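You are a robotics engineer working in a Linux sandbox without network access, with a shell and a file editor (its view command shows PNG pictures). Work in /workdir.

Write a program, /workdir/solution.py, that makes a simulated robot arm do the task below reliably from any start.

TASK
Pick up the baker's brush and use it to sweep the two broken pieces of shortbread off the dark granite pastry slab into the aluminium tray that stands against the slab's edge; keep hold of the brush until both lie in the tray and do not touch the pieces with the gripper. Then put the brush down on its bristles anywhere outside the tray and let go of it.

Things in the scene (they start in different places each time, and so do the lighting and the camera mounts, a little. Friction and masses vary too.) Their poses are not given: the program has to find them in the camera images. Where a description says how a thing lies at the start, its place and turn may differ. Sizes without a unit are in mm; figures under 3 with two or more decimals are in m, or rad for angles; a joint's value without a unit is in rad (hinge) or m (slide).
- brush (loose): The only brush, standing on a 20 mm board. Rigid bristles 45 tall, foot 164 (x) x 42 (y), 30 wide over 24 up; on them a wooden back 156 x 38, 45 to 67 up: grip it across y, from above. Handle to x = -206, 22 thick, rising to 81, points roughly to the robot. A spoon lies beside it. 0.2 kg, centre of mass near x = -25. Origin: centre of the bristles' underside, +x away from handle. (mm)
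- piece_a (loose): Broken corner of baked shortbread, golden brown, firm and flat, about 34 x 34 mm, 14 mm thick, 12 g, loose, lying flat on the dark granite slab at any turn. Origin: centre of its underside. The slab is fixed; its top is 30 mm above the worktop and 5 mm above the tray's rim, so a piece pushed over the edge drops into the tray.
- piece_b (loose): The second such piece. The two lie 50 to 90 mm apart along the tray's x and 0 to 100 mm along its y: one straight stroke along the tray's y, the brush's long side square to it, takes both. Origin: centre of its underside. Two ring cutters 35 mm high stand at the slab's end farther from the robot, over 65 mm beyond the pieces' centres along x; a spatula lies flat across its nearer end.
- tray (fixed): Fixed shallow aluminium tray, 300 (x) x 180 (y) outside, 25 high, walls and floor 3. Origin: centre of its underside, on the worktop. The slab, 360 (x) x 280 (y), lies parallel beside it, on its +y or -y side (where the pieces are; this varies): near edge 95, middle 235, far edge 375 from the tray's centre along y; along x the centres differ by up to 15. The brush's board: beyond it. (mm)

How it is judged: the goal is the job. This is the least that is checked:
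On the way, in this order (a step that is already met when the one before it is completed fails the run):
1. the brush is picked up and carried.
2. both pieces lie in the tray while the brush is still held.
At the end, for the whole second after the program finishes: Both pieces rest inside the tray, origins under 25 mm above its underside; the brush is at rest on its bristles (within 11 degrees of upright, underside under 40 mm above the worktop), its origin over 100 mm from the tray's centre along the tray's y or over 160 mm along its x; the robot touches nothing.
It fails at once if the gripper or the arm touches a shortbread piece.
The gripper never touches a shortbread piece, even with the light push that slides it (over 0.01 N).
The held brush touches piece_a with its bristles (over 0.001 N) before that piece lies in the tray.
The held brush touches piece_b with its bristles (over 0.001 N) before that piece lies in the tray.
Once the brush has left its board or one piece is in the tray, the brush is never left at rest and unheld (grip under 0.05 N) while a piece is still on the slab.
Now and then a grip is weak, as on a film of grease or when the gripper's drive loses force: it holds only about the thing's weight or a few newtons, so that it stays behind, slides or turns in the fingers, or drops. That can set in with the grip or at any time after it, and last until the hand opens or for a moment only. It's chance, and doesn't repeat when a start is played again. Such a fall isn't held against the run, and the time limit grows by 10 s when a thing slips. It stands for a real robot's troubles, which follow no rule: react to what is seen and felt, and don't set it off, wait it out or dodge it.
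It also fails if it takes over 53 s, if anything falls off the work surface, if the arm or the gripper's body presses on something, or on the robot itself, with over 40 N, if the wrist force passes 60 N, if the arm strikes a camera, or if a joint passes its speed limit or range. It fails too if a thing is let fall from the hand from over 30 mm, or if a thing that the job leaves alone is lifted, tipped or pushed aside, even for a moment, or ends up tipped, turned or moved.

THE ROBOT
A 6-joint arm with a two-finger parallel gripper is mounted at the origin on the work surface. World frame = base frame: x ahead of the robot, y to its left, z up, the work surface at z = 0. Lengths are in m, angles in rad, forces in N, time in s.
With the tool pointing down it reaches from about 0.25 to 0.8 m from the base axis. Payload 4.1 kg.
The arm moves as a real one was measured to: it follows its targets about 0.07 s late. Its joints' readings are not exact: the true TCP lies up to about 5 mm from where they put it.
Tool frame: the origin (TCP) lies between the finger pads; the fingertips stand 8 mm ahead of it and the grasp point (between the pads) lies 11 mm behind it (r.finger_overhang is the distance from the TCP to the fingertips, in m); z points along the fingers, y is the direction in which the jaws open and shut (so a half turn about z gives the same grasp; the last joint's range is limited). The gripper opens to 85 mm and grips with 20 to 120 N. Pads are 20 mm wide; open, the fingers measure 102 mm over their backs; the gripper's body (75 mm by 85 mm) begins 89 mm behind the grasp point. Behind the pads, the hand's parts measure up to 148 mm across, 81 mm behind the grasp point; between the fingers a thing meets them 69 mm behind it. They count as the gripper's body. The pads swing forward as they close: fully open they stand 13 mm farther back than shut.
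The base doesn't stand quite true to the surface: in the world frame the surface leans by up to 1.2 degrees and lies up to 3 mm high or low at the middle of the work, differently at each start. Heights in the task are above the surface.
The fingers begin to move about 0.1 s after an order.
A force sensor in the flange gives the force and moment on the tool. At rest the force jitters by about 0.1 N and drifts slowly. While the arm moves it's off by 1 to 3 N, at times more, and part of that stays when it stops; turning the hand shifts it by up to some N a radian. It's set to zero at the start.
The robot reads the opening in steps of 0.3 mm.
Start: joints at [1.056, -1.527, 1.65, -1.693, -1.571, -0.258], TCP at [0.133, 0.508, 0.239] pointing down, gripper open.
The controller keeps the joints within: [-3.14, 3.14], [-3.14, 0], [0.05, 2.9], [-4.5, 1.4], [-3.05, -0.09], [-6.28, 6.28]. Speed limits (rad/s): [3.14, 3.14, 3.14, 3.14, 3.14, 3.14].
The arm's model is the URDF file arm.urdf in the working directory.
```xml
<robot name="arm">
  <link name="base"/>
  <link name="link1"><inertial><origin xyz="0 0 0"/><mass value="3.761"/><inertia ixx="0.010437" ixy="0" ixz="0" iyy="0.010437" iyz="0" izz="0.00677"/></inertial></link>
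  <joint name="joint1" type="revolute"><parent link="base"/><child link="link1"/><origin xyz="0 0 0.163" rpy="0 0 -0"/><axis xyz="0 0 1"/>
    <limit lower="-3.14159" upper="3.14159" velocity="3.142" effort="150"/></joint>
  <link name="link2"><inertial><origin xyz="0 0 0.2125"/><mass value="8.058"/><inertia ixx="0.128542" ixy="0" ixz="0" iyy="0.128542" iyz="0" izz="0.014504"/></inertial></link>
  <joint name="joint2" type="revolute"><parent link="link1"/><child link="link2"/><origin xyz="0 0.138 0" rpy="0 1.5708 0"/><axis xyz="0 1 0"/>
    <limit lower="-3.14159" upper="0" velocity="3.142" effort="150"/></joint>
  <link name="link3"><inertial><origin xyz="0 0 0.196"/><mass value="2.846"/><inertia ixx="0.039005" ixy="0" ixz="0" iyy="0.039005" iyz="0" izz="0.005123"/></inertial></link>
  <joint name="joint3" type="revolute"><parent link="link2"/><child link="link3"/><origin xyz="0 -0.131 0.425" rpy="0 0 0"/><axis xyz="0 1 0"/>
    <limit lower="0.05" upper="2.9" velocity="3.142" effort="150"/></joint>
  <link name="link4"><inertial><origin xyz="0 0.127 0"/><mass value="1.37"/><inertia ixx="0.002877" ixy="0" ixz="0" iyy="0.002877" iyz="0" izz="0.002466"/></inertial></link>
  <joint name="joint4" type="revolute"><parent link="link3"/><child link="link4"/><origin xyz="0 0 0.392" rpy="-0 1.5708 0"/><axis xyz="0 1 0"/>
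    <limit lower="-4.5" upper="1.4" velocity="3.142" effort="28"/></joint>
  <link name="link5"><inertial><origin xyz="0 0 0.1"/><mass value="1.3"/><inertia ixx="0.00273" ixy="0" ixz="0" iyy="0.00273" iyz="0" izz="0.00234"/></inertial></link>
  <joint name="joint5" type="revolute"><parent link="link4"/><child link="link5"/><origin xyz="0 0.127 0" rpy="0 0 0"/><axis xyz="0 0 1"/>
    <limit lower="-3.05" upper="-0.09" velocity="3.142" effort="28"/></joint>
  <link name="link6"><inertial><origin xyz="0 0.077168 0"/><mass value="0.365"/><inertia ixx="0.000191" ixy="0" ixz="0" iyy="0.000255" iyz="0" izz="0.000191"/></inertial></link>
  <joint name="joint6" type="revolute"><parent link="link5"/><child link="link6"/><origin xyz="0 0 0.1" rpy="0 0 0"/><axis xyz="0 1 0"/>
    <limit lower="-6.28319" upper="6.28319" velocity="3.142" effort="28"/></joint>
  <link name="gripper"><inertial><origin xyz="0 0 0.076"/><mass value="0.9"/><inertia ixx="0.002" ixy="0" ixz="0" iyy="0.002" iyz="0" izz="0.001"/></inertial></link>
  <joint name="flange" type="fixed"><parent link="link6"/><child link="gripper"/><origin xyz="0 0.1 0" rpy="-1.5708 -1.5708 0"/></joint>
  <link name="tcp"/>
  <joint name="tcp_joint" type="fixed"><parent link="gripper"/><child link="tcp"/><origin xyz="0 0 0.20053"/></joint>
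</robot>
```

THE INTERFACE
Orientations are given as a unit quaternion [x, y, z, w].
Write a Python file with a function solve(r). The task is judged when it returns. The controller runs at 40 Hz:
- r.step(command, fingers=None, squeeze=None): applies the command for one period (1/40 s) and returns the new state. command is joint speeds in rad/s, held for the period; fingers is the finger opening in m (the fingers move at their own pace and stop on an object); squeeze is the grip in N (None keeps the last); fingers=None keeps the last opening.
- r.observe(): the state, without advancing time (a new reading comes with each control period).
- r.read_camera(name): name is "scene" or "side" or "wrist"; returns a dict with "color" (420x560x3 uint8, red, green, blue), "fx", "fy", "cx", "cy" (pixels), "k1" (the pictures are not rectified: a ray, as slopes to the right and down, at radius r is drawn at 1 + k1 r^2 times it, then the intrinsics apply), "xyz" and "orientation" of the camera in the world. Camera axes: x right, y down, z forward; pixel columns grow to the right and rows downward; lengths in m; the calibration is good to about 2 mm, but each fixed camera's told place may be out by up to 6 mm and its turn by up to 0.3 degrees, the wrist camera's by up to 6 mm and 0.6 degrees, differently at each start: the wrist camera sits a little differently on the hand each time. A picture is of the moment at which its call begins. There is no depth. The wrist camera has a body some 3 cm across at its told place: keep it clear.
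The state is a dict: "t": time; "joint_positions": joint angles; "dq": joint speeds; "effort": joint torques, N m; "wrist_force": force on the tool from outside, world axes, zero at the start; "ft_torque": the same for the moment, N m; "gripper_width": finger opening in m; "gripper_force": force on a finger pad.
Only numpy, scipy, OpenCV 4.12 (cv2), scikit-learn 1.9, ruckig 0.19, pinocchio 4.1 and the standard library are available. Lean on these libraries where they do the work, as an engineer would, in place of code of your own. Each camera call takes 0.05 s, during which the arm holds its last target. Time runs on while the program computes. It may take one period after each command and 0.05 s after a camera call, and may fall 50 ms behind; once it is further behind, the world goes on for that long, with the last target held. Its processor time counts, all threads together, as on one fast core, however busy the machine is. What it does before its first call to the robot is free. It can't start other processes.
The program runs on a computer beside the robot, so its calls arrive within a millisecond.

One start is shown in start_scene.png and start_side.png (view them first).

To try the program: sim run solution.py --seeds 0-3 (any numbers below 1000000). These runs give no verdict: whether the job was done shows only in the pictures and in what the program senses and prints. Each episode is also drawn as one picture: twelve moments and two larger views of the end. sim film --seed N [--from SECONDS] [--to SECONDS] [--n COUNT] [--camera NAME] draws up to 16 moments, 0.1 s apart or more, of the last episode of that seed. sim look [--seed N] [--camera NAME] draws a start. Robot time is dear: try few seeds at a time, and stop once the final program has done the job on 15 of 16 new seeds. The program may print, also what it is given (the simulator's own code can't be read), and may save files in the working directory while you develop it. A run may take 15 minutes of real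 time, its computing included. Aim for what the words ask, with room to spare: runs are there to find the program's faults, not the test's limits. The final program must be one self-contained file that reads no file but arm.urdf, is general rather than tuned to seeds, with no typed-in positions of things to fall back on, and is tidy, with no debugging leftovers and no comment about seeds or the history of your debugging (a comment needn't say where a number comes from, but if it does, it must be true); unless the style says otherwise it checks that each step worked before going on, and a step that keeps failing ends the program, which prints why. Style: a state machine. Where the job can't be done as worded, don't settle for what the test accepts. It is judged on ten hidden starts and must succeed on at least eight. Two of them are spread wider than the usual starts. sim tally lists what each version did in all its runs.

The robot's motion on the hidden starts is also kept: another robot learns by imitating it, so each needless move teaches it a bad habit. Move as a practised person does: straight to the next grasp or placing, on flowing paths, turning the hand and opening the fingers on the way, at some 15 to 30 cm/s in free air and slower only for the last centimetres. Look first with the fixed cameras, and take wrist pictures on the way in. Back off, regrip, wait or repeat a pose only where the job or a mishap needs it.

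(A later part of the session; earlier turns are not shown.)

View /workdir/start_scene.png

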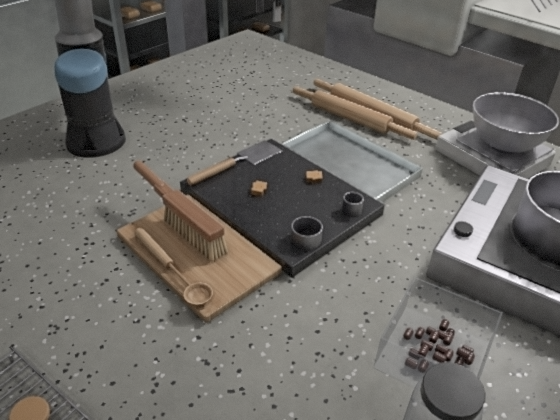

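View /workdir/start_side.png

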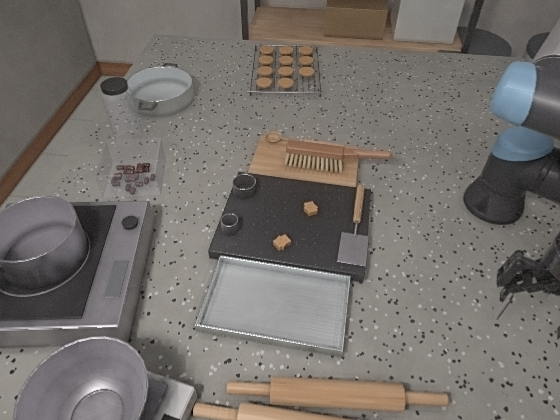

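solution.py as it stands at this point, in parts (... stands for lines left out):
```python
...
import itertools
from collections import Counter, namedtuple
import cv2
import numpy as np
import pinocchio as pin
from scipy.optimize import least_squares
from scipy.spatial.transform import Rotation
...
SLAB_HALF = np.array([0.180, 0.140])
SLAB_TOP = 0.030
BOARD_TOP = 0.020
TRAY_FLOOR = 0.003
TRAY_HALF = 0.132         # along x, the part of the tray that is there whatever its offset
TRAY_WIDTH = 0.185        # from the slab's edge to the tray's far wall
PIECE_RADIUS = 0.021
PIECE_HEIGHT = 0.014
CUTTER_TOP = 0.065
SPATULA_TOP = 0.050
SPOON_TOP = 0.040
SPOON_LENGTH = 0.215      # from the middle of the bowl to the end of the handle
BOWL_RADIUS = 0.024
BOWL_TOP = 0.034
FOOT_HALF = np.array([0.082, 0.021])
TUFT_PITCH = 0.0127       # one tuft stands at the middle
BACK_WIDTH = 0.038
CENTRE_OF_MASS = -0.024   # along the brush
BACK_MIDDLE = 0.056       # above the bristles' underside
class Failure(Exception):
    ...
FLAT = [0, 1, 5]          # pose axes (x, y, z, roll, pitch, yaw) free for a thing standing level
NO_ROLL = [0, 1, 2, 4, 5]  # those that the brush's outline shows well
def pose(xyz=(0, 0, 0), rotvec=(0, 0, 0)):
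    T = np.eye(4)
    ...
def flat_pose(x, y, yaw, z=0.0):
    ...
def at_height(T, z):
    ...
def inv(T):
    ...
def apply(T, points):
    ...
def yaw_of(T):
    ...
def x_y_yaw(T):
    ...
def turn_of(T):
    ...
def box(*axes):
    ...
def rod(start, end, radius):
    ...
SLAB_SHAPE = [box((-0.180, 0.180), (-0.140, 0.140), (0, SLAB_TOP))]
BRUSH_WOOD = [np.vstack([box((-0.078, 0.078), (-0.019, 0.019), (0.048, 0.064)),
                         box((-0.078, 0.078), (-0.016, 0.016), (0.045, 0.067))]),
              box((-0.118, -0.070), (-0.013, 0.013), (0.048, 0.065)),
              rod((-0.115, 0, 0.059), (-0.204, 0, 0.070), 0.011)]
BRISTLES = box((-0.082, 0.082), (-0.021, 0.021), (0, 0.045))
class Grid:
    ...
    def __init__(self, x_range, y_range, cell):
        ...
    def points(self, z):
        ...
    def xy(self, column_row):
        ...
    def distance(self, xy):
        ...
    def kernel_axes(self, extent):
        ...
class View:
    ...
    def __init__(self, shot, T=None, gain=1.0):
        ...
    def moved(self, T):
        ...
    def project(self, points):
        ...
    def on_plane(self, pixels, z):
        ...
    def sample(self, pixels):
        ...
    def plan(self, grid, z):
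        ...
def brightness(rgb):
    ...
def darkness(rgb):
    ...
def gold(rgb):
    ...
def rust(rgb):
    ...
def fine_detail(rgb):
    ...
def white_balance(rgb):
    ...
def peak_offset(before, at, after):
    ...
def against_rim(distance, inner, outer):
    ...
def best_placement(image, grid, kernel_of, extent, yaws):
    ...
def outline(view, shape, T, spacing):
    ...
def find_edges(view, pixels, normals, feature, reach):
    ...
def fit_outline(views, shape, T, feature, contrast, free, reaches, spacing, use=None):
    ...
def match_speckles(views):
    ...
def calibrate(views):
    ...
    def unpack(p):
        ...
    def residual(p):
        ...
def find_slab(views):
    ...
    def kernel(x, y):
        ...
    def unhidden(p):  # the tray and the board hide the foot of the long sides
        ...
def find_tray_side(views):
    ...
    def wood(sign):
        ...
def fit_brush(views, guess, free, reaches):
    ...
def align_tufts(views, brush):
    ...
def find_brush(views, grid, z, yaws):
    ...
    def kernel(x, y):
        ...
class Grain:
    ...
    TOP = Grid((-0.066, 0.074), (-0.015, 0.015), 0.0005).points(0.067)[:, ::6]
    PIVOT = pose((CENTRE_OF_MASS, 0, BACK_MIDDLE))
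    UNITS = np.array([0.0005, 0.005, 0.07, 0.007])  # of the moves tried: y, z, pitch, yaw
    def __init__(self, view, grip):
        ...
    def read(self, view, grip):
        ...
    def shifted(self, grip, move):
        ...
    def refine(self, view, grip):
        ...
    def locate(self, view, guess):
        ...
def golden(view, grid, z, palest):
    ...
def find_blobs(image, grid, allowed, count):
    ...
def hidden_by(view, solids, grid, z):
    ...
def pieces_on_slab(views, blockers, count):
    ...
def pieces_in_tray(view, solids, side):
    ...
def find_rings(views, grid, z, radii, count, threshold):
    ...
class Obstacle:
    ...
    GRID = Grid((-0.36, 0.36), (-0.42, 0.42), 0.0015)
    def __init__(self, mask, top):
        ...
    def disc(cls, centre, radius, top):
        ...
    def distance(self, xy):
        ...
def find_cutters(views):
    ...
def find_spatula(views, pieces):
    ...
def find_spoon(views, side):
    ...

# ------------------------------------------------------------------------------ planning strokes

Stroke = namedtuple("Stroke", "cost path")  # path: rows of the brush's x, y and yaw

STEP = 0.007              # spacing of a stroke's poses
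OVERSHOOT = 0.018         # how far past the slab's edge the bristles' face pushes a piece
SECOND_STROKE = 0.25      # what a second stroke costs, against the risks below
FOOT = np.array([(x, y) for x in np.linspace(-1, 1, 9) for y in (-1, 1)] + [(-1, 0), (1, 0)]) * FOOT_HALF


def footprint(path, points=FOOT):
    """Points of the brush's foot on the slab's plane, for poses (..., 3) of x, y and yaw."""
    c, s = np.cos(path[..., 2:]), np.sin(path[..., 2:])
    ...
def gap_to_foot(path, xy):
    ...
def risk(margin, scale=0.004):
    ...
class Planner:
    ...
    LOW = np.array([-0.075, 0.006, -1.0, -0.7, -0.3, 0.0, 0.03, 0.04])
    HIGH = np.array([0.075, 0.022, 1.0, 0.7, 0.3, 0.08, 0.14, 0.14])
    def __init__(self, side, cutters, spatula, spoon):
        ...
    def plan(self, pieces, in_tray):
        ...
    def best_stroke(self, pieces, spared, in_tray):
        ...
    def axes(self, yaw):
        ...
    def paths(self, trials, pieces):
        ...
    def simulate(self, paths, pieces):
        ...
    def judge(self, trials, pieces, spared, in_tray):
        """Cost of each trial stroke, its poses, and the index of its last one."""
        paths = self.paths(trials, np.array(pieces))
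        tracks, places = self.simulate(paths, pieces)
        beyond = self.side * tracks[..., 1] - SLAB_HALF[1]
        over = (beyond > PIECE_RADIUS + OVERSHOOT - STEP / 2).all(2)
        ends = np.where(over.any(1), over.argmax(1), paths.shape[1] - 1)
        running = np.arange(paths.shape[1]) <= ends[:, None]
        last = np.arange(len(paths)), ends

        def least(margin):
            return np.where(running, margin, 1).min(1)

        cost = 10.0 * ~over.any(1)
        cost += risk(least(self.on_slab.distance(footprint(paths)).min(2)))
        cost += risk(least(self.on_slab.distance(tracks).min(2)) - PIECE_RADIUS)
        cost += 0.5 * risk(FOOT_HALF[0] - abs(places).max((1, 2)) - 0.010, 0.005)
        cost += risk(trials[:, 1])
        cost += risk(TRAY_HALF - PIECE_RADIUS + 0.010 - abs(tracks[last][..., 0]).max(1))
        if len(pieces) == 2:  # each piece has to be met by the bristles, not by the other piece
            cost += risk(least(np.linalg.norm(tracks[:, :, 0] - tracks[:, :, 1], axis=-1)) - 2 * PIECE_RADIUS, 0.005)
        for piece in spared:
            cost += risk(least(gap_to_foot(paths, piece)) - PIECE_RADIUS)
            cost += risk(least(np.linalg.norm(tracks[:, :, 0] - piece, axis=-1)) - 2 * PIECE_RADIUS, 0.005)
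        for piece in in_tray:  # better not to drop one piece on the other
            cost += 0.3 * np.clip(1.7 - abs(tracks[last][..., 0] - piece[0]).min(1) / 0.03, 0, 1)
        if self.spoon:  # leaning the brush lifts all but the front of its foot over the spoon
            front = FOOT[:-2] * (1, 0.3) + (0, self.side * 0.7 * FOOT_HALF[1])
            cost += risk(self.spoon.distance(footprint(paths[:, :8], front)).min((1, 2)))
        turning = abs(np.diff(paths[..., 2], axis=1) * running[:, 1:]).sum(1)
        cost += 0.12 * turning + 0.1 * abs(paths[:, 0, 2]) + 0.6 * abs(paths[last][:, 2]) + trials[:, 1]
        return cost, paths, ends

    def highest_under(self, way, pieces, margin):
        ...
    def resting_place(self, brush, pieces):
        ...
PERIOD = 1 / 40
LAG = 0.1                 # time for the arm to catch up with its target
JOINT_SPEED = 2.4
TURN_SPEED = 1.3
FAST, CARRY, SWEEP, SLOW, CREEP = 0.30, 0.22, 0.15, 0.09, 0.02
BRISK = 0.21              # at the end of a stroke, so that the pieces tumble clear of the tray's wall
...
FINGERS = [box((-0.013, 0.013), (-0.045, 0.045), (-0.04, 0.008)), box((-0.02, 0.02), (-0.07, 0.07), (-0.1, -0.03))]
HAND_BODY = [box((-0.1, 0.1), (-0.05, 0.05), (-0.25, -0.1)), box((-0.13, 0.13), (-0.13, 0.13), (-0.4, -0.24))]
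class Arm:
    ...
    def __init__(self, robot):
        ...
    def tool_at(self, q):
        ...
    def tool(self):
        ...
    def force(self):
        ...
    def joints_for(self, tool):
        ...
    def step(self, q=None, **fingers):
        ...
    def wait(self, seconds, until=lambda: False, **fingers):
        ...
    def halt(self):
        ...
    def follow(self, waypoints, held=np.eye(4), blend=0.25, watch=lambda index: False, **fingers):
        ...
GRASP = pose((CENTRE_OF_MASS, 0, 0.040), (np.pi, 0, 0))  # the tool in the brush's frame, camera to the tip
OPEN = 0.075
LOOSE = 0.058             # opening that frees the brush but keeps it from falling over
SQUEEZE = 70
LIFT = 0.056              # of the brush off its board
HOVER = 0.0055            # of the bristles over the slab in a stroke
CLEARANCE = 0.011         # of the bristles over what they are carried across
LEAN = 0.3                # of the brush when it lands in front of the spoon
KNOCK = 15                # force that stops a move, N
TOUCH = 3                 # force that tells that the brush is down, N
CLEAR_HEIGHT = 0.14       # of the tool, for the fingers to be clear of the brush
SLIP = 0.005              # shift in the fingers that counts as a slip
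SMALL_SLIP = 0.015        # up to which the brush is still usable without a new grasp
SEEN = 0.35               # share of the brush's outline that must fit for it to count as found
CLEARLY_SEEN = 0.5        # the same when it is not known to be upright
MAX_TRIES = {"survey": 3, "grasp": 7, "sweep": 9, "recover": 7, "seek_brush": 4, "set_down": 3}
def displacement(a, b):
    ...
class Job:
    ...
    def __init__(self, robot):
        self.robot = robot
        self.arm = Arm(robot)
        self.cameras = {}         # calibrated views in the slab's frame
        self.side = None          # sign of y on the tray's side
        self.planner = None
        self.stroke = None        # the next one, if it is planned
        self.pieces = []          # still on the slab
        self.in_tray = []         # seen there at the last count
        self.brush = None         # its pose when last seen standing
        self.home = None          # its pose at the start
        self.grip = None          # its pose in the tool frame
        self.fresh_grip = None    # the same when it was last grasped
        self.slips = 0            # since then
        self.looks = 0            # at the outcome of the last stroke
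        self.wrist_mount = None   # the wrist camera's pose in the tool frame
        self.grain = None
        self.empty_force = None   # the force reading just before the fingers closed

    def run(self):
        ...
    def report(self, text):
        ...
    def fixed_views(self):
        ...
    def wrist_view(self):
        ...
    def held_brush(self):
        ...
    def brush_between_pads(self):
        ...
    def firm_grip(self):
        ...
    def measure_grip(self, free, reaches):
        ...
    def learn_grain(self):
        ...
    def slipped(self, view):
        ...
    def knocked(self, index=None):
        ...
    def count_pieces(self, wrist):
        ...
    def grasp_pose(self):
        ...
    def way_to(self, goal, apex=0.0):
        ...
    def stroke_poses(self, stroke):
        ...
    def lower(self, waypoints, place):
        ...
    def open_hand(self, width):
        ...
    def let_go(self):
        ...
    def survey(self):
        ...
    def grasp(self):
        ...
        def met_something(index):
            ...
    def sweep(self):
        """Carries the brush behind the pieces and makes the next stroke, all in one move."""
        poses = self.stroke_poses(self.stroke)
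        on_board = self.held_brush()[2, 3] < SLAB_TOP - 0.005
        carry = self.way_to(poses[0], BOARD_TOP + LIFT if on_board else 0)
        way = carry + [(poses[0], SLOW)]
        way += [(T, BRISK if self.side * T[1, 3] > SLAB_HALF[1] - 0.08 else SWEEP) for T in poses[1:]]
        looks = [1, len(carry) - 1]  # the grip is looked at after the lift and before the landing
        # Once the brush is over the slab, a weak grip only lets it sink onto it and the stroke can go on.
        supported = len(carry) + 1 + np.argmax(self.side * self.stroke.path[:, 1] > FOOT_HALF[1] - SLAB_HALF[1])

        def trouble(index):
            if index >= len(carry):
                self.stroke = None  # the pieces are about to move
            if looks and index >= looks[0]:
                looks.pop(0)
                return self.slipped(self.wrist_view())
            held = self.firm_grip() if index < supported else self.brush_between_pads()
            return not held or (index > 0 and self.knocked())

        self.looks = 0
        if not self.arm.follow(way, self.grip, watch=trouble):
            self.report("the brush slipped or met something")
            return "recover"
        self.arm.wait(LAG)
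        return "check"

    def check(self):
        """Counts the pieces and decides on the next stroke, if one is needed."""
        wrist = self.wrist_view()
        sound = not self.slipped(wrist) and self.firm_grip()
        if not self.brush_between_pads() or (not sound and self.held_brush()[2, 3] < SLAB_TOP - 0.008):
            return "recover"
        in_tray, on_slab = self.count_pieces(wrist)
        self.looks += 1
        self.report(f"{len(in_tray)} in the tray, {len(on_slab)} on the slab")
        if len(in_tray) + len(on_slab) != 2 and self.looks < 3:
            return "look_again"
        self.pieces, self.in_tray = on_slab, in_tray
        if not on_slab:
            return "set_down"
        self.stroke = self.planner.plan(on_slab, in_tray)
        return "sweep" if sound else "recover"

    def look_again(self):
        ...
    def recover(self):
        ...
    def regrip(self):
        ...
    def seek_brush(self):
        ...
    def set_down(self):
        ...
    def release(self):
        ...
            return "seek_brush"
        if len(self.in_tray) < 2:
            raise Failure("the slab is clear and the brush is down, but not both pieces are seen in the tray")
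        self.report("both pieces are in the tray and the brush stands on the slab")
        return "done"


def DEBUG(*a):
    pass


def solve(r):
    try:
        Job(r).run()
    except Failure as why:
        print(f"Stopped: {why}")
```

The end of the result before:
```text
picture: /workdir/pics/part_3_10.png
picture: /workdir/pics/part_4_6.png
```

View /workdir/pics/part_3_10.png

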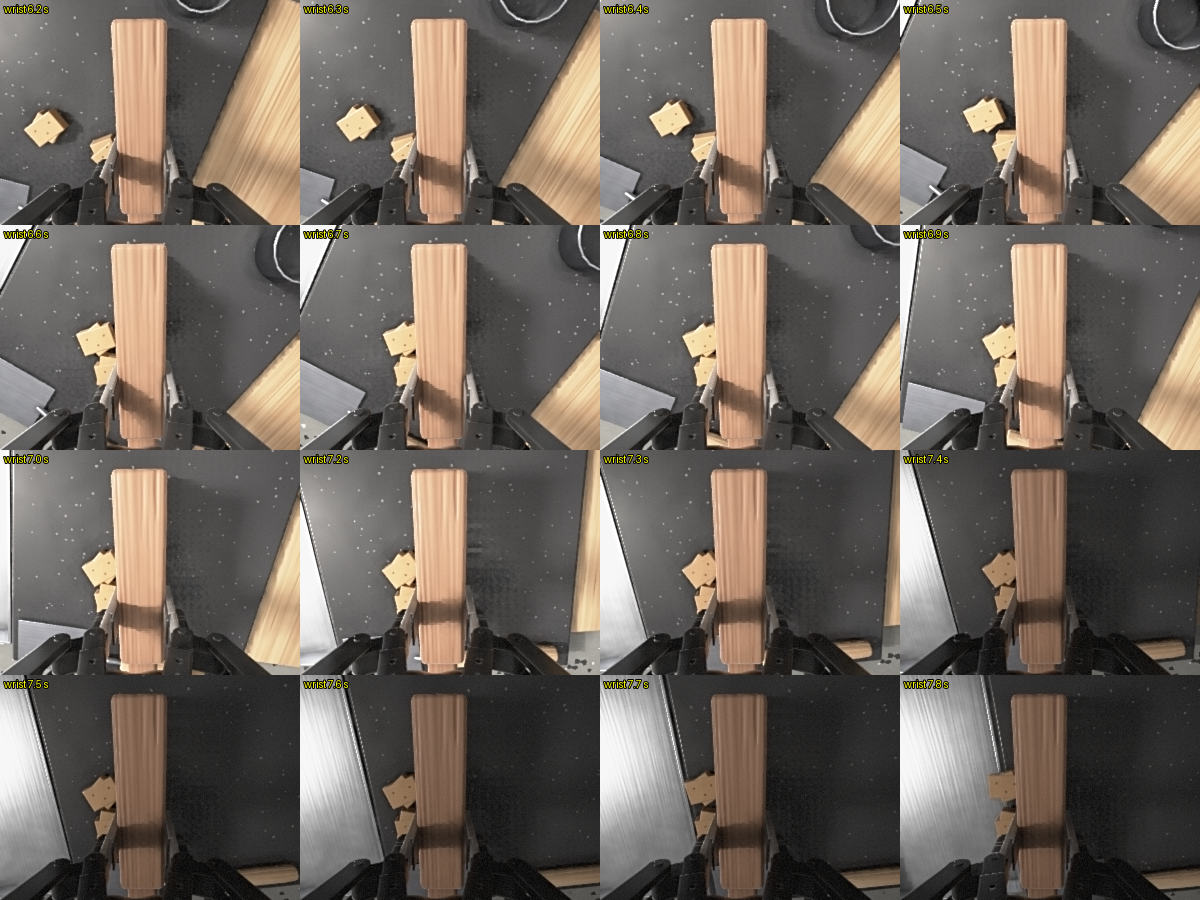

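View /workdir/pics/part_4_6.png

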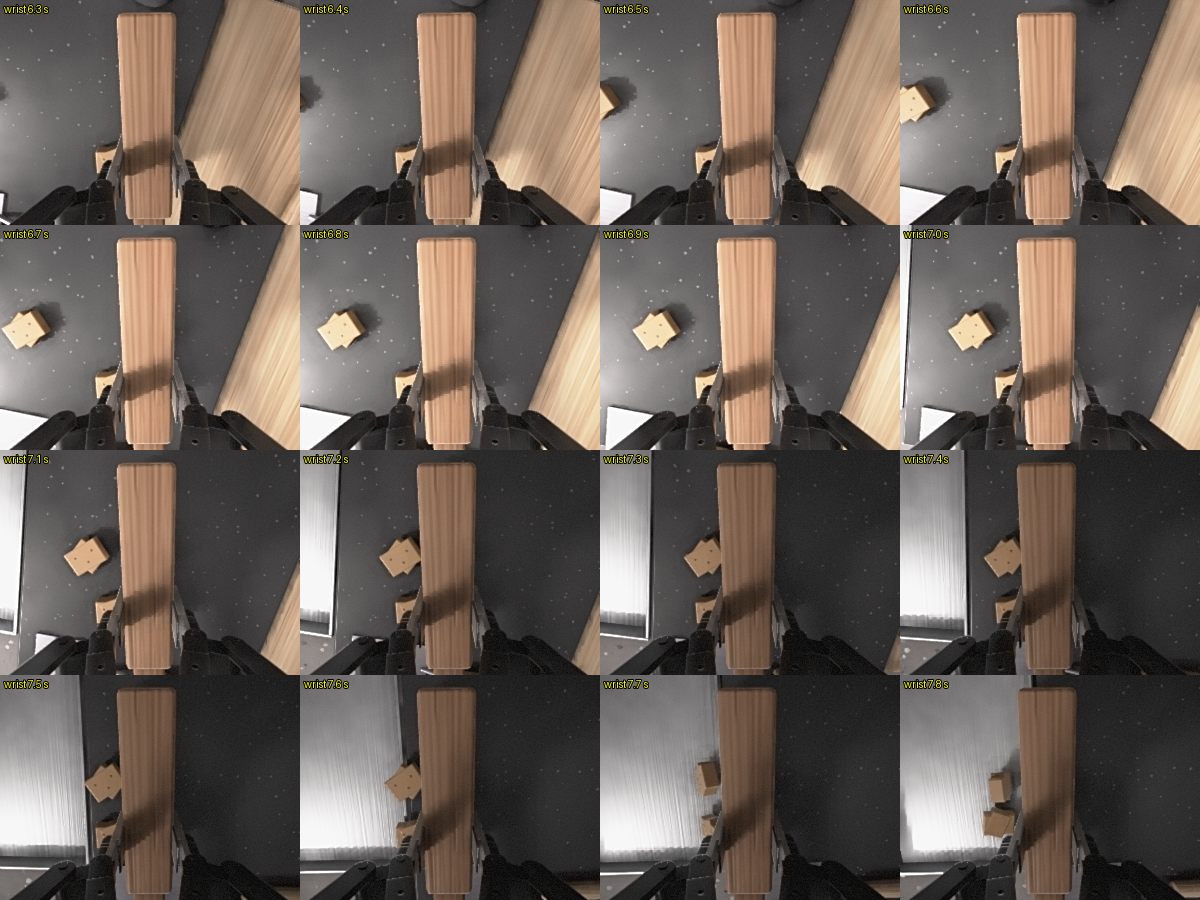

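```bash
cd /workdir/dev; python - <<'E'
import re
def cut(a,b,new):
    global s
    i=s.index(a); j=s.index(b,i); s=s[:i]+new+s[j:]
s=open('part_a.py').read()
s=s.replace("axis=-1)) - 2 * PIECE_RADIUS, 0.005)","axis=-1)) - PIECES_APART)")
s=s.replace("SECOND_STROKE = 0.25 ","PIECES_APART = 0.045      # centre to centre; a piece rolls a little sideways as it settles on the bristles\nSECOND_STROKE = 0.25 ")
open('part_a.py','w').write(s)
s=open('part_b.py').read()
cut("        looks = [1, len(carry)","        self.looks = 0\n        if not",'''        # Once the brush is over the slab, a weak grip only lets it sink onto it and the stroke can go on.
        supported = len(carry) + 1 + np.argmax(self.side * self.stroke.path[:, 1] > FOOT_HALF[1] - SLAB_HALF[1])
        due = [1, len(carry) - 1]  # the grip is looked at after the lift and before the landing
        weak_steps = itertools.count()

        def trouble(index):
            if index >= len(carry):
                self.stroke = None  # the pieces are about to move
            if not self.brush_between_pads() or (index > 0 and self.knocked()):
                return True
            if due and index >= due[0]:
                due.pop(0)
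                return self.slipped(self.wrist_view())
            if index >= supported or self.firm_grip():
                return False
            if self.held_brush()[2, 3] < BOARD_TOP + 0.001:  # weak from the start: better not to lift it
                return True
            return next(weak_steps) % 5 == 2 and self.slipped(self.wrist_view())

''')
s=s.replace("        sound = not self.slipped(wrist) and self.firm_grip()\n","        slipped = self.slipped(wrist)\n").replace("(not sound and self.held","(slipped and self.held").replace('return "sweep" if sound else "recover"','return "recover" if slipped else "sweep"')
s=re.sub(r"\n *DEBUG\(.*","",s).replace("def DEBUG(*a):\n    pass\n\n\n","")
a=re.sub(r"\n *DEBUG\(.*","",open('part_a.py').read())
open('../solution.py','w').write(a+s)
E
cat ../solution.py | sed -n '560,1200p'
```

```text
    return Obstacle(handle | (grid.distance(centre) < BOWL_RADIUS + 0.001), SPOON_TOP)


# ------------------------------------------------------------------------------ planning strokes

Stroke = namedtuple("Stroke", "cost path")  # path: rows of the brush's x, y and yaw

STEP = 0.007              # spacing of a stroke's poses
OVERSHOOT = 0.018         # how far past the slab's edge the bristles' face pushes a piece
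PIECES_APART = 0.045      # centre to centre; a piece rolls a little sideways as it settles on the bristles
SECOND_STROKE = 0.25      # what a second stroke costs, against the risks below
FOOT = np.array([(x, y) for x in np.linspace(-1, 1, 9) for y in (-1, 1)] + [(-1, 0), (1, 0)]) * FOOT_HALF


def footprint(path, points=FOOT):
    """Points of the brush's foot on the slab's plane, for poses (..., 3) of x, y and yaw."""
    c, s = np.cos(path[..., 2:]), np.sin(path[..., 2:])
    return np.stack([path[..., :1] + c * points[:, 0] - s * points[:, 1],
                     path[..., 1:2] + s * points[:, 0] + c * points[:, 1]], -1)


def gap_to_foot(path, xy):
    """Signed distance from a point to the brush's foot."""
    d = xy - path[..., :2]
    c, s = np.cos(path[..., 2]), np.sin(path[..., 2])
    out = abs(np.stack([c * d[..., 0] + s * d[..., 1], c * d[..., 1] - s * d[..., 0]], -1)) - FOOT_HALF
    return np.linalg.norm(np.maximum(out, 0), axis=-1) + np.minimum(out.max(-1), 0)


def risk(margin, scale=0.004):
    """1 at no margin, fading with more and rising linearly with less."""
    return np.exp(-np.maximum(margin, 0) / scale) + np.maximum(-margin, 0) / scale


class Planner:
    """Chooses strokes in which the brush always moves square to its long side, like an axle.

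    A piece then stays on the spot of the bristles' face that it first meets, whatever the
    friction. A stroke is searched for by these numbers: where along the brush the pieces are
    taken, the gap behind them at landing, the yaw at the start, midway and end, and the lengths
    of the run before turning and of the two turns.
    """
    LOW = np.array([-0.075, 0.006, -1.0, -0.7, -0.3, 0.0, 0.03, 0.04])
    HIGH = np.array([0.075, 0.022, 1.0, 0.7, 0.3, 0.08, 0.14, 0.14])

    def __init__(self, side, cutters, spatula, spoon):
        self.side, self.cutters, self.spatula, self.spoon = side, cutters, spatula, spoon
        self.on_slab = Obstacle((cutters.field < 0) | (spatula.field < 0), CUTTER_TOP)
        self.rng = np.random.default_rng(0)

    def plan(self, pieces, in_tray):
        """The next stroke: one for all the pieces, or the first of two if that is safer."""
        options = [[self.best_stroke(pieces, [], in_tray)]]
        if len(pieces) == 2 and options[0][0].cost > SECOND_STROKE + 0.1:
            for first, second in (pieces, pieces[::-1]):
                stroke = self.best_stroke([first], [second], [])
                landed = self.simulate(stroke.path[None], [first])[0][0, -1]
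                options.append([stroke, self.best_stroke([second], [], list(landed))])
        return min(options, key=lambda strokes: sum(s.cost + SECOND_STROKE for s in strokes))[0]

    def best_stroke(self, pieces, spared, in_tray):
        """Evolutionary search, starting from straight, slanting and curved strokes."""
        span = self.HIGH - self.LOW
        trials = self.LOW + span * self.rng.random((700, len(span)))
        trials[:100, 2:5] = 0
        trials[100:200, 2:5] = trials[100:200, 4:5]
        for spread in (0.15, 0.1, 0.07, 0.05, 0.03, 0.02, 0):
            cost, paths, ends = self.judge(trials, pieces, spared, in_tray)
            order = cost.argsort()
            if cost[order[0]] < 0.08 or not spread:
                return Stroke(cost[order[0]], paths[order[0], :ends[order[0]] + 1])
            parents = trials[order[:25]]
            children = np.repeat(parents, 10, 0)
            children += spread * span * self.rng.normal(size=children.shape) * (self.rng.random(children.shape) < 0.5)
            trials = np.vstack([parents, np.clip(children, self.LOW, self.HIGH)])

    def axes(self, yaw):
        """Unit vectors along the brush and out of its leading face."""
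        c, s = np.cos(yaw), np.sin(yaw)
        return np.stack([c, s], -1), self.side * np.stack([-s, c], -1)

    def paths(self, trials, pieces):
        offset, gap, yaw0, yaw1, yaw2, run, turn1, turn2 = trials.T[..., None]
        rear = min(self.side * piece[1] for piece in pieces)
        s = np.arange(0, 1.2 * (SLAB_HALF[1] - rear) + 0.1, STEP)
        yaw = (yaw0 + (yaw1 - yaw0) * np.clip((s - run) / turn1, 0, 1)
               + (yaw2 - yaw1) * np.clip((s - run - turn1) / turn2, 0, 1))
        along, ahead = self.axes(yaw)
        middle = np.mean(pieces, 0)
        behind = ((pieces - middle) @ ahead[:, 0].T).min(0)[:, None] - PIECE_RADIUS - gap
        contact = middle + ahead[:, :1] * behind[..., None] + STEP * (np.cumsum(ahead, 1) - ahead)
        return np.dstack([contact - offset[..., None] * along - FOOT_HALF[1] * ahead, yaw])

    def simulate(self, paths, pieces):
        """Tracks (stroke, step, piece, xy) of the pushed pieces, and their places along the brush."""
        along, ahead = self.axes(paths[..., 2])
        reach = FOOT_HALF[1] + PIECE_RADIUS
        now = np.tile(pieces, (len(paths), 1, 1))
        place = ((now - paths[:, None, 0, :2]) * along[:, None, 0]).sum(-1)
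        tracks, places = [], []
        for k in range(paths.shape[1]):
            centre, a, n = paths[:, None, k, :2], along[:, None, k], ahead[:, None, k]
            pushed = ((now - centre) * n).sum(-1) < reach
            place = np.where(pushed, place, ((now - centre) * a).sum(-1))
            now = np.where(pushed[..., None], centre + place[..., None] * a + reach * n, now)
            tracks.append(now)
            places.append(np.where(pushed, place, 0))
        return np.stack(tracks, 1), np.stack(places, 1)

    def judge(self, trials, pieces, spared, in_tray):
        """Cost of each trial stroke, its poses, and the index of its last one."""
        paths = self.paths(trials, np.array(pieces))
        tracks, places = self.simulate(paths, pieces)
        beyond = self.side * tracks[..., 1] - SLAB_HALF[1]
        over = (beyond > PIECE_RADIUS + OVERSHOOT - STEP / 2).all(2)
        ends = np.where(over.any(1), over.argmax(1), paths.shape[1] - 1)
        running = np.arange(paths.shape[1]) <= ends[:, None]
        last = np.arange(len(paths)), ends

        def least(margin):
            return np.where(running, margin, 1).min(1)

        cost = 10.0 * ~over.any(1)
        cost += risk(least(self.on_slab.distance(footprint(paths)).min(2)))
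        cost += risk(least(self.on_slab.distance(tracks).min(2)) - PIECE_RADIUS)
        cost += 0.5 * risk(FOOT_HALF[0] - abs(places).max((1, 2)) - 0.010, 0.005)
        cost += risk(trials[:, 1])
        cost += risk(TRAY_HALF - PIECE_RADIUS + 0.010 - abs(tracks[last][..., 0]).max(1))
        if len(pieces) == 2:  # each piece has to be met by the bristles, not by the other piece
            cost += risk(least(np.linalg.norm(tracks[:, :, 0] - tracks[:, :, 1], axis=-1)) - PIECES_APART)
        for piece in spared:
            cost += risk(least(gap_to_foot(paths, piece)) - PIECE_RADIUS)
            cost += risk(least(np.linalg.norm(tracks[:, :, 0] - piece, axis=-1)) - PIECES_APART)
        for piece in in_tray:  # better not to drop one piece on the other
            cost += 0.3 * np.clip(1.7 - abs(tracks[last][..., 0] - piece[0]).min(1) / 0.03, 0, 1)
        if self.spoon:  # leaning the brush lifts all but the front of its foot over the spoon
            front = FOOT[:-2] * (1, 0.3) + (0, self.side * 0.7 * FOOT_HALF[1])
            cost += risk(self.spoon.distance(footprint(paths[:, :8], front)).min((1, 2)))
        turning = abs(np.diff(paths[..., 2], axis=1) * running[:, 1:]).sum(1)
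        cost += 0.12 * turning + 0.1 * abs(paths[:, 0, 2]) + 0.6 * abs(paths[last][:, 2]) + trials[:, 1]
        return cost, paths, ends

    def highest_under(self, way, pieces, margin):
        """Height of the highest thing under the brush's foot in any of these poses."""
        foot = footprint(way)
        tops = [SLAB_TOP if (abs(foot) < SLAB_HALF + margin).all(-1).any() else BOARD_TOP]
        tops += [SLAB_TOP + PIECE_HEIGHT for piece in pieces if gap_to_foot(way, piece).min() < PIECE_RADIUS + margin]
        tops += [thing.top for thing in (self.cutters, self.spatula, self.spoon)
                 if thing and thing.distance(foot).min() < margin]
        return max(tops)

    def resting_place(self, brush, pieces):
        """The nearest pose on the slab in which the brush stands well clear of edges and things."""
        here = x_y_yaw(brush)
        spots = box(np.arange(-0.1, 0.1, 0.005), np.arange(-0.1, 0.101, 0.005), (here[2], here[2] / 2, 0))
        cost = np.linalg.norm((spots - here) * (1, 1, 0.1), axis=1) / 0.1
        for s in (1 / 3, 2 / 3, 1):  # on the way there and at the spot
            cost += 2 * s * risk(self.on_slab.distance(footprint(here + s * (spots - here))).min(1))
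        cost += 3 * risk(SLAB_HALF[1] - 0.010 - abs(footprint(spots)[..., 1]).max(1))
        for piece in pieces:
            cost += 3 * risk(gap_to_foot(spots, piece) - PIECE_RADIUS)
        return flat_pose(*spots[cost.argmin()], SLAB_TOP)


# ------------------------------------------------------------------------------ the arm

PERIOD = 1 / 40
LAG = 0.1                 # time for the arm to catch up with its target
JOINT_SPEED = 2.4
TURN_SPEED = 1.3
FAST, CARRY, SWEEP, SLOW, CREEP = 0.30, 0.22, 0.15, 0.09, 0.02
BRISK = 0.21              # at the end of a stroke, so that the pieces tumble clear of the tray's wall

# The hand's outline in the tool frame, generously.
FINGERS = [box((-0.013, 0.013), (-0.045, 0.045), (-0.04, 0.008)), box((-0.02, 0.02), (-0.07, 0.07), (-0.1, -0.03))]
HAND_BODY = [box((-0.1, 0.1), (-0.05, 0.05), (-0.25, -0.1)), box((-0.13, 0.13), (-0.13, 0.13), (-0.4, -0.24))]


class Arm:
    """Moves the tool along smoothed paths given in the frame `self.frame`."""

    def __init__(self, robot):
        self.model = pin.buildModelFromUrdf("arm.urdf")
        self.data = self.model.createData()
        self.tcp = self.model.getFrameId("tcp")
        self.robot = robot
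        self.frame = np.eye(4)
        self.state = robot.observe()
        self.target = np.array(self.state["joint_positions"])

    def tool_at(self, q):
        pin.framesForwardKinematics(self.model, self.data, q)
        return inv(self.frame) @ self.data.oMf[self.tcp].homogeneous

    def tool(self):
        return self.tool_at(np.array(self.robot.observe()["joint_positions"]))

    def force(self):
        return self.frame[:3, :3].T @ self.state["wrist_force"]

    def joints_for(self, tool):
        q = self.target.copy()
        for _ in range(3):
            error = pin.log6(pin.SE3(inv(self.tool_at(q)) @ tool)).vector
            J = pin.computeFrameJacobian(self.model, self.data, q, self.tcp)
            q += np.linalg.solve(J.T @ J + 1e-5 * np.eye(6), J.T @ error)
        return np.clip(q, self.model.lowerPositionLimit + 0.02, self.model.upperPositionLimit - 0.02)

    def step(self, q=None, **fingers):
        speed = np.zeros(6) if q is None else (q - self.target) / PERIOD
        speed /= max(1, abs(speed).max() / JOINT_SPEED)
        self.target += speed * PERIOD
        self.state = self.robot.step(speed, **fingers)

    def wait(self, seconds, until=lambda: False, **fingers):
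        for _ in range(round(seconds / PERIOD)):
            self.step(**fingers)
            if until():
                break

    def halt(self):
        """Stops where the arm is now, not where its target has run on to."""
        self.step(np.array(self.state["joint_positions"]))

    def follow(self, waypoints, held=np.eye(4), blend=0.25, watch=lambda index: False, **fingers):
        """Takes the frame `held` (given in the tool frame) through (pose, speed) waypoints.

        Corners, start and stop are rounded over `blend` seconds. watch is called after each step
        with the index of the waypoint being approached; if it returns true, the arm halts and
        the move counts as cut short (False).
        """
        poses = [self.tool_at(self.target) @ held] + [T for T, _ in waypoints]
        start = poses[0][:3, :3]
        knots = np.hstack([[T[:3, 3] for T in poses],
                           Rotation.from_matrix([start.T @ T[:3, :3] for T in poses]).as_rotvec()])
        legs = np.diff(knots, axis=0)
        spans = np.maximum(np.linalg.norm(legs[:, :3], axis=1) / [speed for _, speed in waypoints],
                           np.linalg.norm(legs[:, 3:], axis=1) / TURN_SPEED)
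        times = np.concatenate([[0], np.cumsum(spans + 1e-6)])
        half = round(blend / PERIOD / 2)
        window = np.hanning(2 * half + 3)[1:-1]
        clock = np.arange(-2 * half, times[-1] / PERIOD + 2 * half + 1) * PERIOD
        track = np.column_stack([np.convolve(np.interp(clock, times, column), window / window.sum(), "valid")
                                 for column in knots.T])
        for t, row in zip(clock[half + 1:], track[1:]):
            T = pose(row[:3], row[3:])
            T[:3, :3] = start @ T[:3, :3]
            self.step(self.joints_for(T @ inv(held)), **fingers)
            if watch(int(np.clip(np.searchsorted(times, t) - 1, 0, len(waypoints) - 1))):
                self.halt()
                return False
        return True


# ------------------------------------------------------------------------------ the job

GRASP = pose((CENTRE_OF_MASS, 0, 0.040), (np.pi, 0, 0))  # the tool in the brush's frame, camera to the tip
OPEN = 0.075
LOOSE = 0.058             # opening that frees the brush but keeps it from falling over
SQUEEZE = 70
LIFT = 0.056              # of the brush off its board
HOVER = 0.0055            # of the bristles over the slab in a stroke
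CLEARANCE = 0.011         # of the bristles over what they are carried across
LEAN = 0.3                # of the brush when it lands in front of the spoon
KNOCK = 15                # force that stops a move, N
TOUCH = 3                 # force that tells that the brush is down, N
CLEAR_HEIGHT = 0.14       # of the tool, for the fingers to be clear of the brush
SLIP = 0.005              # shift in the fingers that counts as a slip
SMALL_SLIP = 0.015        # up to which the brush is still usable without a new grasp
SEEN = 0.35               # share of the brush's outline that must fit for it to count as found
CLEARLY_SEEN = 0.5        # the same when it is not known to be upright
MAX_TRIES = {"survey": 3, "grasp": 7, "sweep": 9, "recover": 7, "seek_brush": 4, "set_down": 3}


def displacement(a, b):
    """How far the bristles' corners move between two poses of the brush."""
    return np.linalg.norm(apply(a, BRISTLES) - apply(b, BRISTLES), axis=1).max()


class Job:
    """The state machine: each state is a method that returns the name of the next."""

    def __init__(self, robot):
< truncated lines 284-316 >
...view in self.cameras.items()]

    def wrist_view(self):
        """A wrist picture with its camera's pose in the tool frame."""
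        return View(self.robot.read_camera("wrist"), self.wrist_mount)

    def held_brush(self):
        return self.arm.tool() @ self.grip

    def brush_between_pads(self):
        return -0.006 < self.arm.state["gripper_width"] - BACK_WIDTH < 0.003

    def firm_grip(self):
        return self.brush_between_pads() and self.arm.state["gripper_force"] > 0.7 * SQUEEZE

    def measure_grip(self, free, reaches):
        """Finds the held brush near self.brush with the fixed cameras, and so its pose in the hand."""
        views = self.fixed_views()
        brush, share = fit_brush(views, self.brush, free, reaches)
        if share > SEEN:
            self.brush = align_tufts(views, brush)
        self.grip = inv(self.arm.tool()) @ self.brush

    def learn_grain(self):
        """Corrects the wrist camera's told mount to see the brush where it is held, and notes its grain."""
        told = View(self.robot.read_camera("wrist"))
        view = told.moved(inv(self.arm.frame @ self.arm.tool()) @ told.T)
        seen, _ = fit_brush([view], self.grip, FLAT, (24, 10, 4, 3))
        self.wrist_mount = self.grip @ inv(seen) @ view.T
        self.grain = Grain(view.moved(self.wrist_mount), self.grip)

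    def slipped(self, view):
        """Whether a wrist picture shows the brush out of place in the fingers; follows it if so."""
        seen = self.grain.locate(view, self.grip)
        if seen is None:
            return True
        moved = displacement(seen, self.grip) > SLIP
        if moved:
            self.grip = seen
        return moved

    def knocked(self, index=None):
        return np.linalg.norm(self.arm.force() - self.empty_force) > KNOCK

    def count_pieces(self, wrist):
        """The pieces in the tray and those on the slab, seen past the hand and the brush."""
        tool = self.arm.tool()
        views = self.fixed_views() + [wrist.moved(tool @ wrist.T)]
        near = [apply(tool @ self.grip, solid) for solid in BRUSH_WOOD + [BRISTLES]]
        near += [apply(tool, solid) for solid in FINGERS]
        blockers = [near + [apply(tool, solid) for solid in HAND_BODY]] * 2 + [near]
        in_tray = max((pieces_in_tray(view, solids, self.side) for view, solids in zip(views, blockers)), key=len)
        on_slab = [p for p in pieces_on_slab(views, blockers, 3) if self.planner.spatula.distance(p[None]) > 0.01]
        return in_tray, on_slab[:2]

    # -------------------------------------------------------------------------- moves

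    def grasp_pose(self):
        """The tool upright over the brush's centre of mass, less any side error that an earlier grasp showed."""
        across = 0 if self.fresh_grip is None else inv(self.fresh_grip)[1, 3]
        x, y, z = apply(self.brush, (CENTRE_OF_MASS, across, BACK_MIDDLE))
        return flat_pose(x, y, yaw_of(self.brush), z) @ pose((-CENTRE_OF_MASS, 0, -BACK_MIDDLE)) @ GRASP

    def way_to(self, goal, apex=0.0):
        """Waypoints that lift the brush and carry it in an arc, over what is in the way, to above `goal`."""
        here = self.held_brush()
        line = np.linspace(x_y_yaw(here), x_y_yaw(goal), 30)
        clear = self.planner.highest_under(line, self.pieces, 0.008) + CLEARANCE
        start = at_height(here, max(clear, here[2, 3]))
        end = at_height(goal, clear)
        way = [(start, SWEEP)]
        for angle in np.linspace(0, np.pi, 17)[1:]:
            s = (1 - np.cos(angle)) / 2
            T = here @ pose(rotvec=s * turn_of(inv(here) @ goal))
            T[:3, 3] = (1 - s) * start[:3, 3] + s * end[:3, 3]
            T[2, 3] += max(apex - start[2, 3], 0) * abs(np.sin(angle)) ** 0.7
            way.append((T, CARRY if 0.05 < s < 0.95 else SWEEP))
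        return way

    def stroke_poses(self, stroke):
        """The brush's poses in a stroke; if it lands by the spoon, it starts out leaning forward."""
        lean = np.zeros(len(stroke.path))
        if self.planner.spoon:
            close = np.flatnonzero(self.planner.spoon.distance(footprint(stroke.path)).min(1) < 0.008)
            if close.size:
                lean = LEAN * np.clip(1 - (np.arange(len(lean)) - close[-1]) * STEP / 0.08, 0, 1)
        front_edge = pose((0, self.side * FOOT_HALF[1], 0))
        return [flat_pose(*row, SLAB_TOP + HOVER) @ front_edge @ pose(rotvec=(-self.side * angle, 0, 0))
                @ inv(front_edge) for row, angle in zip(stroke.path, lean)]

    def lower(self, waypoints, place):
        """Goes through the waypoints, then lowers the brush at `place` until it is felt to stand."""
        above = at_height(place, place[2, 3] + 0.004)
        if self.arm.follow(waypoints + [(above, SWEEP)], self.grip, watch=self.knocked):
            before = self.arm.force()[2]
            self.arm.follow([(at_height(place, place[2, 3] - 0.006), CREEP)], self.grip, 0.1,
                            lambda index: self.arm.force()[2] - before > TOUCH)

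    def open_hand(self, width):
        self.arm.wait(1.5, lambda: self.arm.state["gripper_width"] > width - 0.012, fingers=width)

    def let_go(self):
        self.open_hand(OPEN)
        here = self.arm.tool()
        self.arm.follow([(at_height(here, max(here[2, 3], CLEAR_HEIGHT)), CARRY)], blend=0.3)
        self.arm.wait(LAG)

    # -------------------------------------------------------------------------- states

    def survey(self):
        names = ("scene", "side")
        try:
            worktop, views = calibrate([View(self.robot.read_camera(name)) for name in names])
            slab = find_slab(views)
            views = [view.moved(inv(slab) @ view.T) for view in views]
            self.side = find_tray_side(views)
            board = Grid((-0.38, 0.28), (-self.side * 0.12, -self.side * 0.44), 0.004)
            self.brush, share = find_brush(views, board, BOARD_TOP, np.radians(np.arange(-48, 49, 4)))
            self.pieces = pieces_on_slab(views, [[], []], 2)
            if share < SEEN or len(self.pieces) < 2:
                raise Failure("the brush and both pieces are not all to be seen")
            self.planner = Planner(self.side, find_cutters(views), find_spatula(views, self.pieces),
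                                   find_spoon(views, self.side))
        except Failure as why:
            self.report(why)
            return "survey"
        self.arm.frame = worktop @ slab
        self.cameras = dict(zip(names, views))
        self.home = self.brush
        self.stroke = self.planner.plan(self.pieces, [])
        return "grasp"

    def grasp(self):
        here, goal = self.arm.tool(), self.grasp_pose()
        way = []
        if here[2, 3] > goal[2, 3] + 0.045:  # one curve that ends straight down
            above = goal[:3, 3] + (0, 0, 0.045)
            corner = np.array([*above[:2], min(above[2] + 0.065, here[2, 3])])
            turn = turn_of(inv(here) @ goal)
            for s in np.linspace(0, 1, 25)[1:]:
                T = here @ pose(rotvec=turn * min(1, s * (2.1 - s)))
                T[:3, 3] = (1 - s) ** 2 * here[:3, 3] + 2 * s * (1 - s) * corner + s ** 2 * above
                way.append((T, FAST if s < 0.85 else CARRY))
            way.append((at_height(goal, goal[2, 3] + 0.015), SWEEP))

        def met_something(index):
            self.empty_force += 0.1 * (self.arm.force() - self.empty_force)  # follows the sensor's drift
            return self.knocked()

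        self.empty_force = self.arm.force()
        if not self.arm.follow(way + [(goal, SLOW)], blend=0.4 if way else 0.15, watch=met_something,
                               fingers=OPEN if way else None):
            self.report("the hand met something on its way to the brush")
            return "seek_brush"
        self.arm.wait(0.8, self.firm_grip, fingers=0.0, squeeze=SQUEEZE)
        if not self.brush_between_pads():
            self.report("the fingers did not close on the brush's back")
            return "seek_brush"
        if not self.firm_grip():
            self.report("the grip is weak")
            self.open_hand(LOOSE)
            return "grasp"
        on_board = self.grain is None  # at the first grasp it is known to stand level there
        self.measure_grip(FLAT if on_board else NO_ROLL, (5, 3, 2))
        self.learn_grain()
        self.fresh_grip, self.slips = self.grip, 0
        return "sweep" if self.stroke else "check"

    def sweep(self):
        """Carries the brush behind the pieces and makes the next stroke, all in one move."""
        poses = self.stroke_poses(self.stroke)
        on_board = self.held_brush()[2, 3] < SLAB_TOP - 0.005
        carry = self.way_to(poses[0], BOARD_TOP + LIFT if on_board else 0)
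        way = carry + [(poses[0], SLOW)]
        way += [(T, BRISK if self.side * T[1, 3] > SLAB_HALF[1] - 0.08 else SWEEP) for T in poses[1:]]
        # Once the brush is over the slab, a weak grip only lets it sink onto it and the stroke can go on.
        supported = len(carry) + 1 + np.argmax(self.side * self.stroke.path[:, 1] > FOOT_HALF[1] - SLAB_HALF[1])
        due = [1, len(carry) - 1]  # the grip is looked at after the lift and before the landing
        weak_steps = itertools.count()

        def trouble(index):
            if index >= len(carry):
                self.stroke = None  # the pieces are about to move
            if not self.brush_between_pads() or (index > 0 and self.knocked()):
                return True
            if due and index >= due[0]:
                due.pop(0)
                return self.slipped(self.wrist_view())
            if index >= supported or self.firm_grip():
                return False
            if self.held_brush()[2, 3] < BOARD_TOP + 0.001:  # weak from the start: better not to lift it
                return True
            return next(weak_steps) % 5 == 2 and self.slipped(self.wrist_view())

        self.looks = 0
        if not self.arm.follow(way, self.grip, watch=trouble):
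            self.report("the brush slipped or met something")
            return "recover"
        self.arm.wait(LAG)
        return "check"

    def check(self):
        """Counts the pieces and decides on the next stroke, if one is needed."""
        wrist = self.wrist_view()
        slipped = self.slipped(wrist)
        if not self.brush_between_pads() or (slipped and self.held_brush()[2, 3] < SLAB_TOP - 0.008):
            return "recover"
        in_tray, on_slab = self.count_pieces(wrist)
        self.looks += 1
        self.report(f"{len(in_tray)} in the tray, {len(on_slab)} on the slab")
        if len(in_tray) + len(on_slab) != 2 and self.looks < 3:
            return "look_again"
        self.pieces, self.in_tray = on_slab, in_tray
        if not on_slab:
            return "set_down"
        self.stroke = self.planner.plan(on_slab, in_tray)
        return "recover" if slipped else "sweep"

    def look_again(self):
        """Draws the brush back and up to uncover the piece that is not accounted for."""
        here = self.held_brush()
        z = max(here[2, 3], CUTTER_TOP + CLEARANCE)
        spot = flat_pose(0, np.clip(here[1, 3] - self.side * 0.09, -0.2, 0.2), 0, z)
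        self.arm.follow([(at_height(here, z), SWEEP), (spot, CARRY)], self.grip, watch=self.knocked)
        self.arm.wait(LAG)
        return "check"

    def recover(self):
        """After a slip or a knock: goes on if the brush is still well held, else takes it anew."""
        self.arm.wait(LAG)
        if not self.brush_between_pads():
            return "seek_brush"
        self.slipped(self.wrist_view())
        self.brush = self.held_brush()
        if not self.firm_grip() and self.brush[2, 3] > SLAB_TOP + CLEARANCE:  # no time to lose
            return "regrip"
        self.measure_grip(NO_ROLL, (8, 5, 3, 2))
        self.slips += 1
        left_behind = self.brush[2, 3] < BOARD_TOP + 0.004
        if (self.slips > 1 or left_behind or not self.firm_grip()
                or displacement(self.grip, self.fresh_grip) > SMALL_SLIP):
            return "regrip"
        self.learn_grain()
        return "sweep" if self.stroke else "check"

    def regrip(self):
        """Stands the brush on something, loosens the fingers and finds out where it is."""
        here = self.held_brush()
        lowest = apply(here, BRISTLES)[:, 2].min()
        hanging = lowest > self.planner.highest_under(x_y_yaw(here)[None], self.pieces, -0.003) + 0.003
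        on_brink = self.side * here[1, 3] > SLAB_HALF[1] - 0.03 and lowest > SLAB_TOP - 0.005
        if hanging or on_brink:
            place = min(self.home, self.planner.resting_place(here, self.pieces),
                        key=lambda T: np.linalg.norm(T[:2, 3] - here[:2, 3]))
            over_it = np.linalg.norm(place[:2, 3] - here[:2, 3]) < 0.005
            self.lower([] if on_brink or over_it else self.way_to(place), place)
            self.slipped(self.wrist_view())
        self.brush = self.held_brush()
        self.open_hand(LOOSE)
        self.brush, share = fit_brush(self.fixed_views(), self.brush, NO_ROLL, (8, 5, 3, 2))
        return "grasp" if share > SEEN else "seek_brush"

    def seek_brush(self):
        """Lifts the open hand clear and looks for the brush around it."""
        self.let_go()
        views, here = self.fixed_views(), self.arm.tool()
        around = Grid(here[0, 3] + np.array([-0.35, 0.25]), here[1, 3] + np.array([-0.2, 0.2]), 0.004)
        fits = [find_brush(views, around, z, np.radians(np.arange(-72, 73, 6))) for z in (TRAY_FLOOR, 0.025)]
        self.brush, share = max((fit_brush(views, T, NO_ROLL, (6, 4, 3)) for T, _ in fits), key=lambda fit: fit[1])
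        over_tray = self.side * self.brush[1, 3] > SLAB_HALF[1]
        if share < CLEARLY_SEEN or self.brush[2, 3] < (TRAY_FLOOR if over_tray else BOARD_TOP) - 0.005:
            raise Failure("the brush has fallen over or is out of sight")
        return "grasp"

    def set_down(self):
        here = self.held_brush()
        place = self.planner.resting_place(here, [])
        near = np.linalg.norm(place[:3, 3] - here[:3, 3]) < 0.09 and here[2, 3] > SLAB_TOP - 0.003
        self.lower([] if near else self.way_to(place), place)
        self.slipped(self.wrist_view())
        self.brush = self.held_brush()
        return "release"

    def release(self):
        self.let_go()
        brush, share = fit_brush(self.fixed_views(), self.brush, NO_ROLL, (6, 4, 3))
        if share < SEEN or abs(brush[2, 3] - SLAB_TOP) > 0.006 or abs(brush[1, 3]) > SLAB_HALF[1] - 0.015:
            self.report("the brush does not stand where it was put")
            return "seek_brush"
        if len(self.in_tray) < 2:
            raise Failure("the slab is clear and the brush is down, but not both pieces are seen in the tray")
        self.report("both pieces are in the tray and the brush stands on the slab")
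        return "done"


def solve(r):
    try:
        Job(r).run()
    except Failure as why:
        print(f"Stopped: {why}")
```

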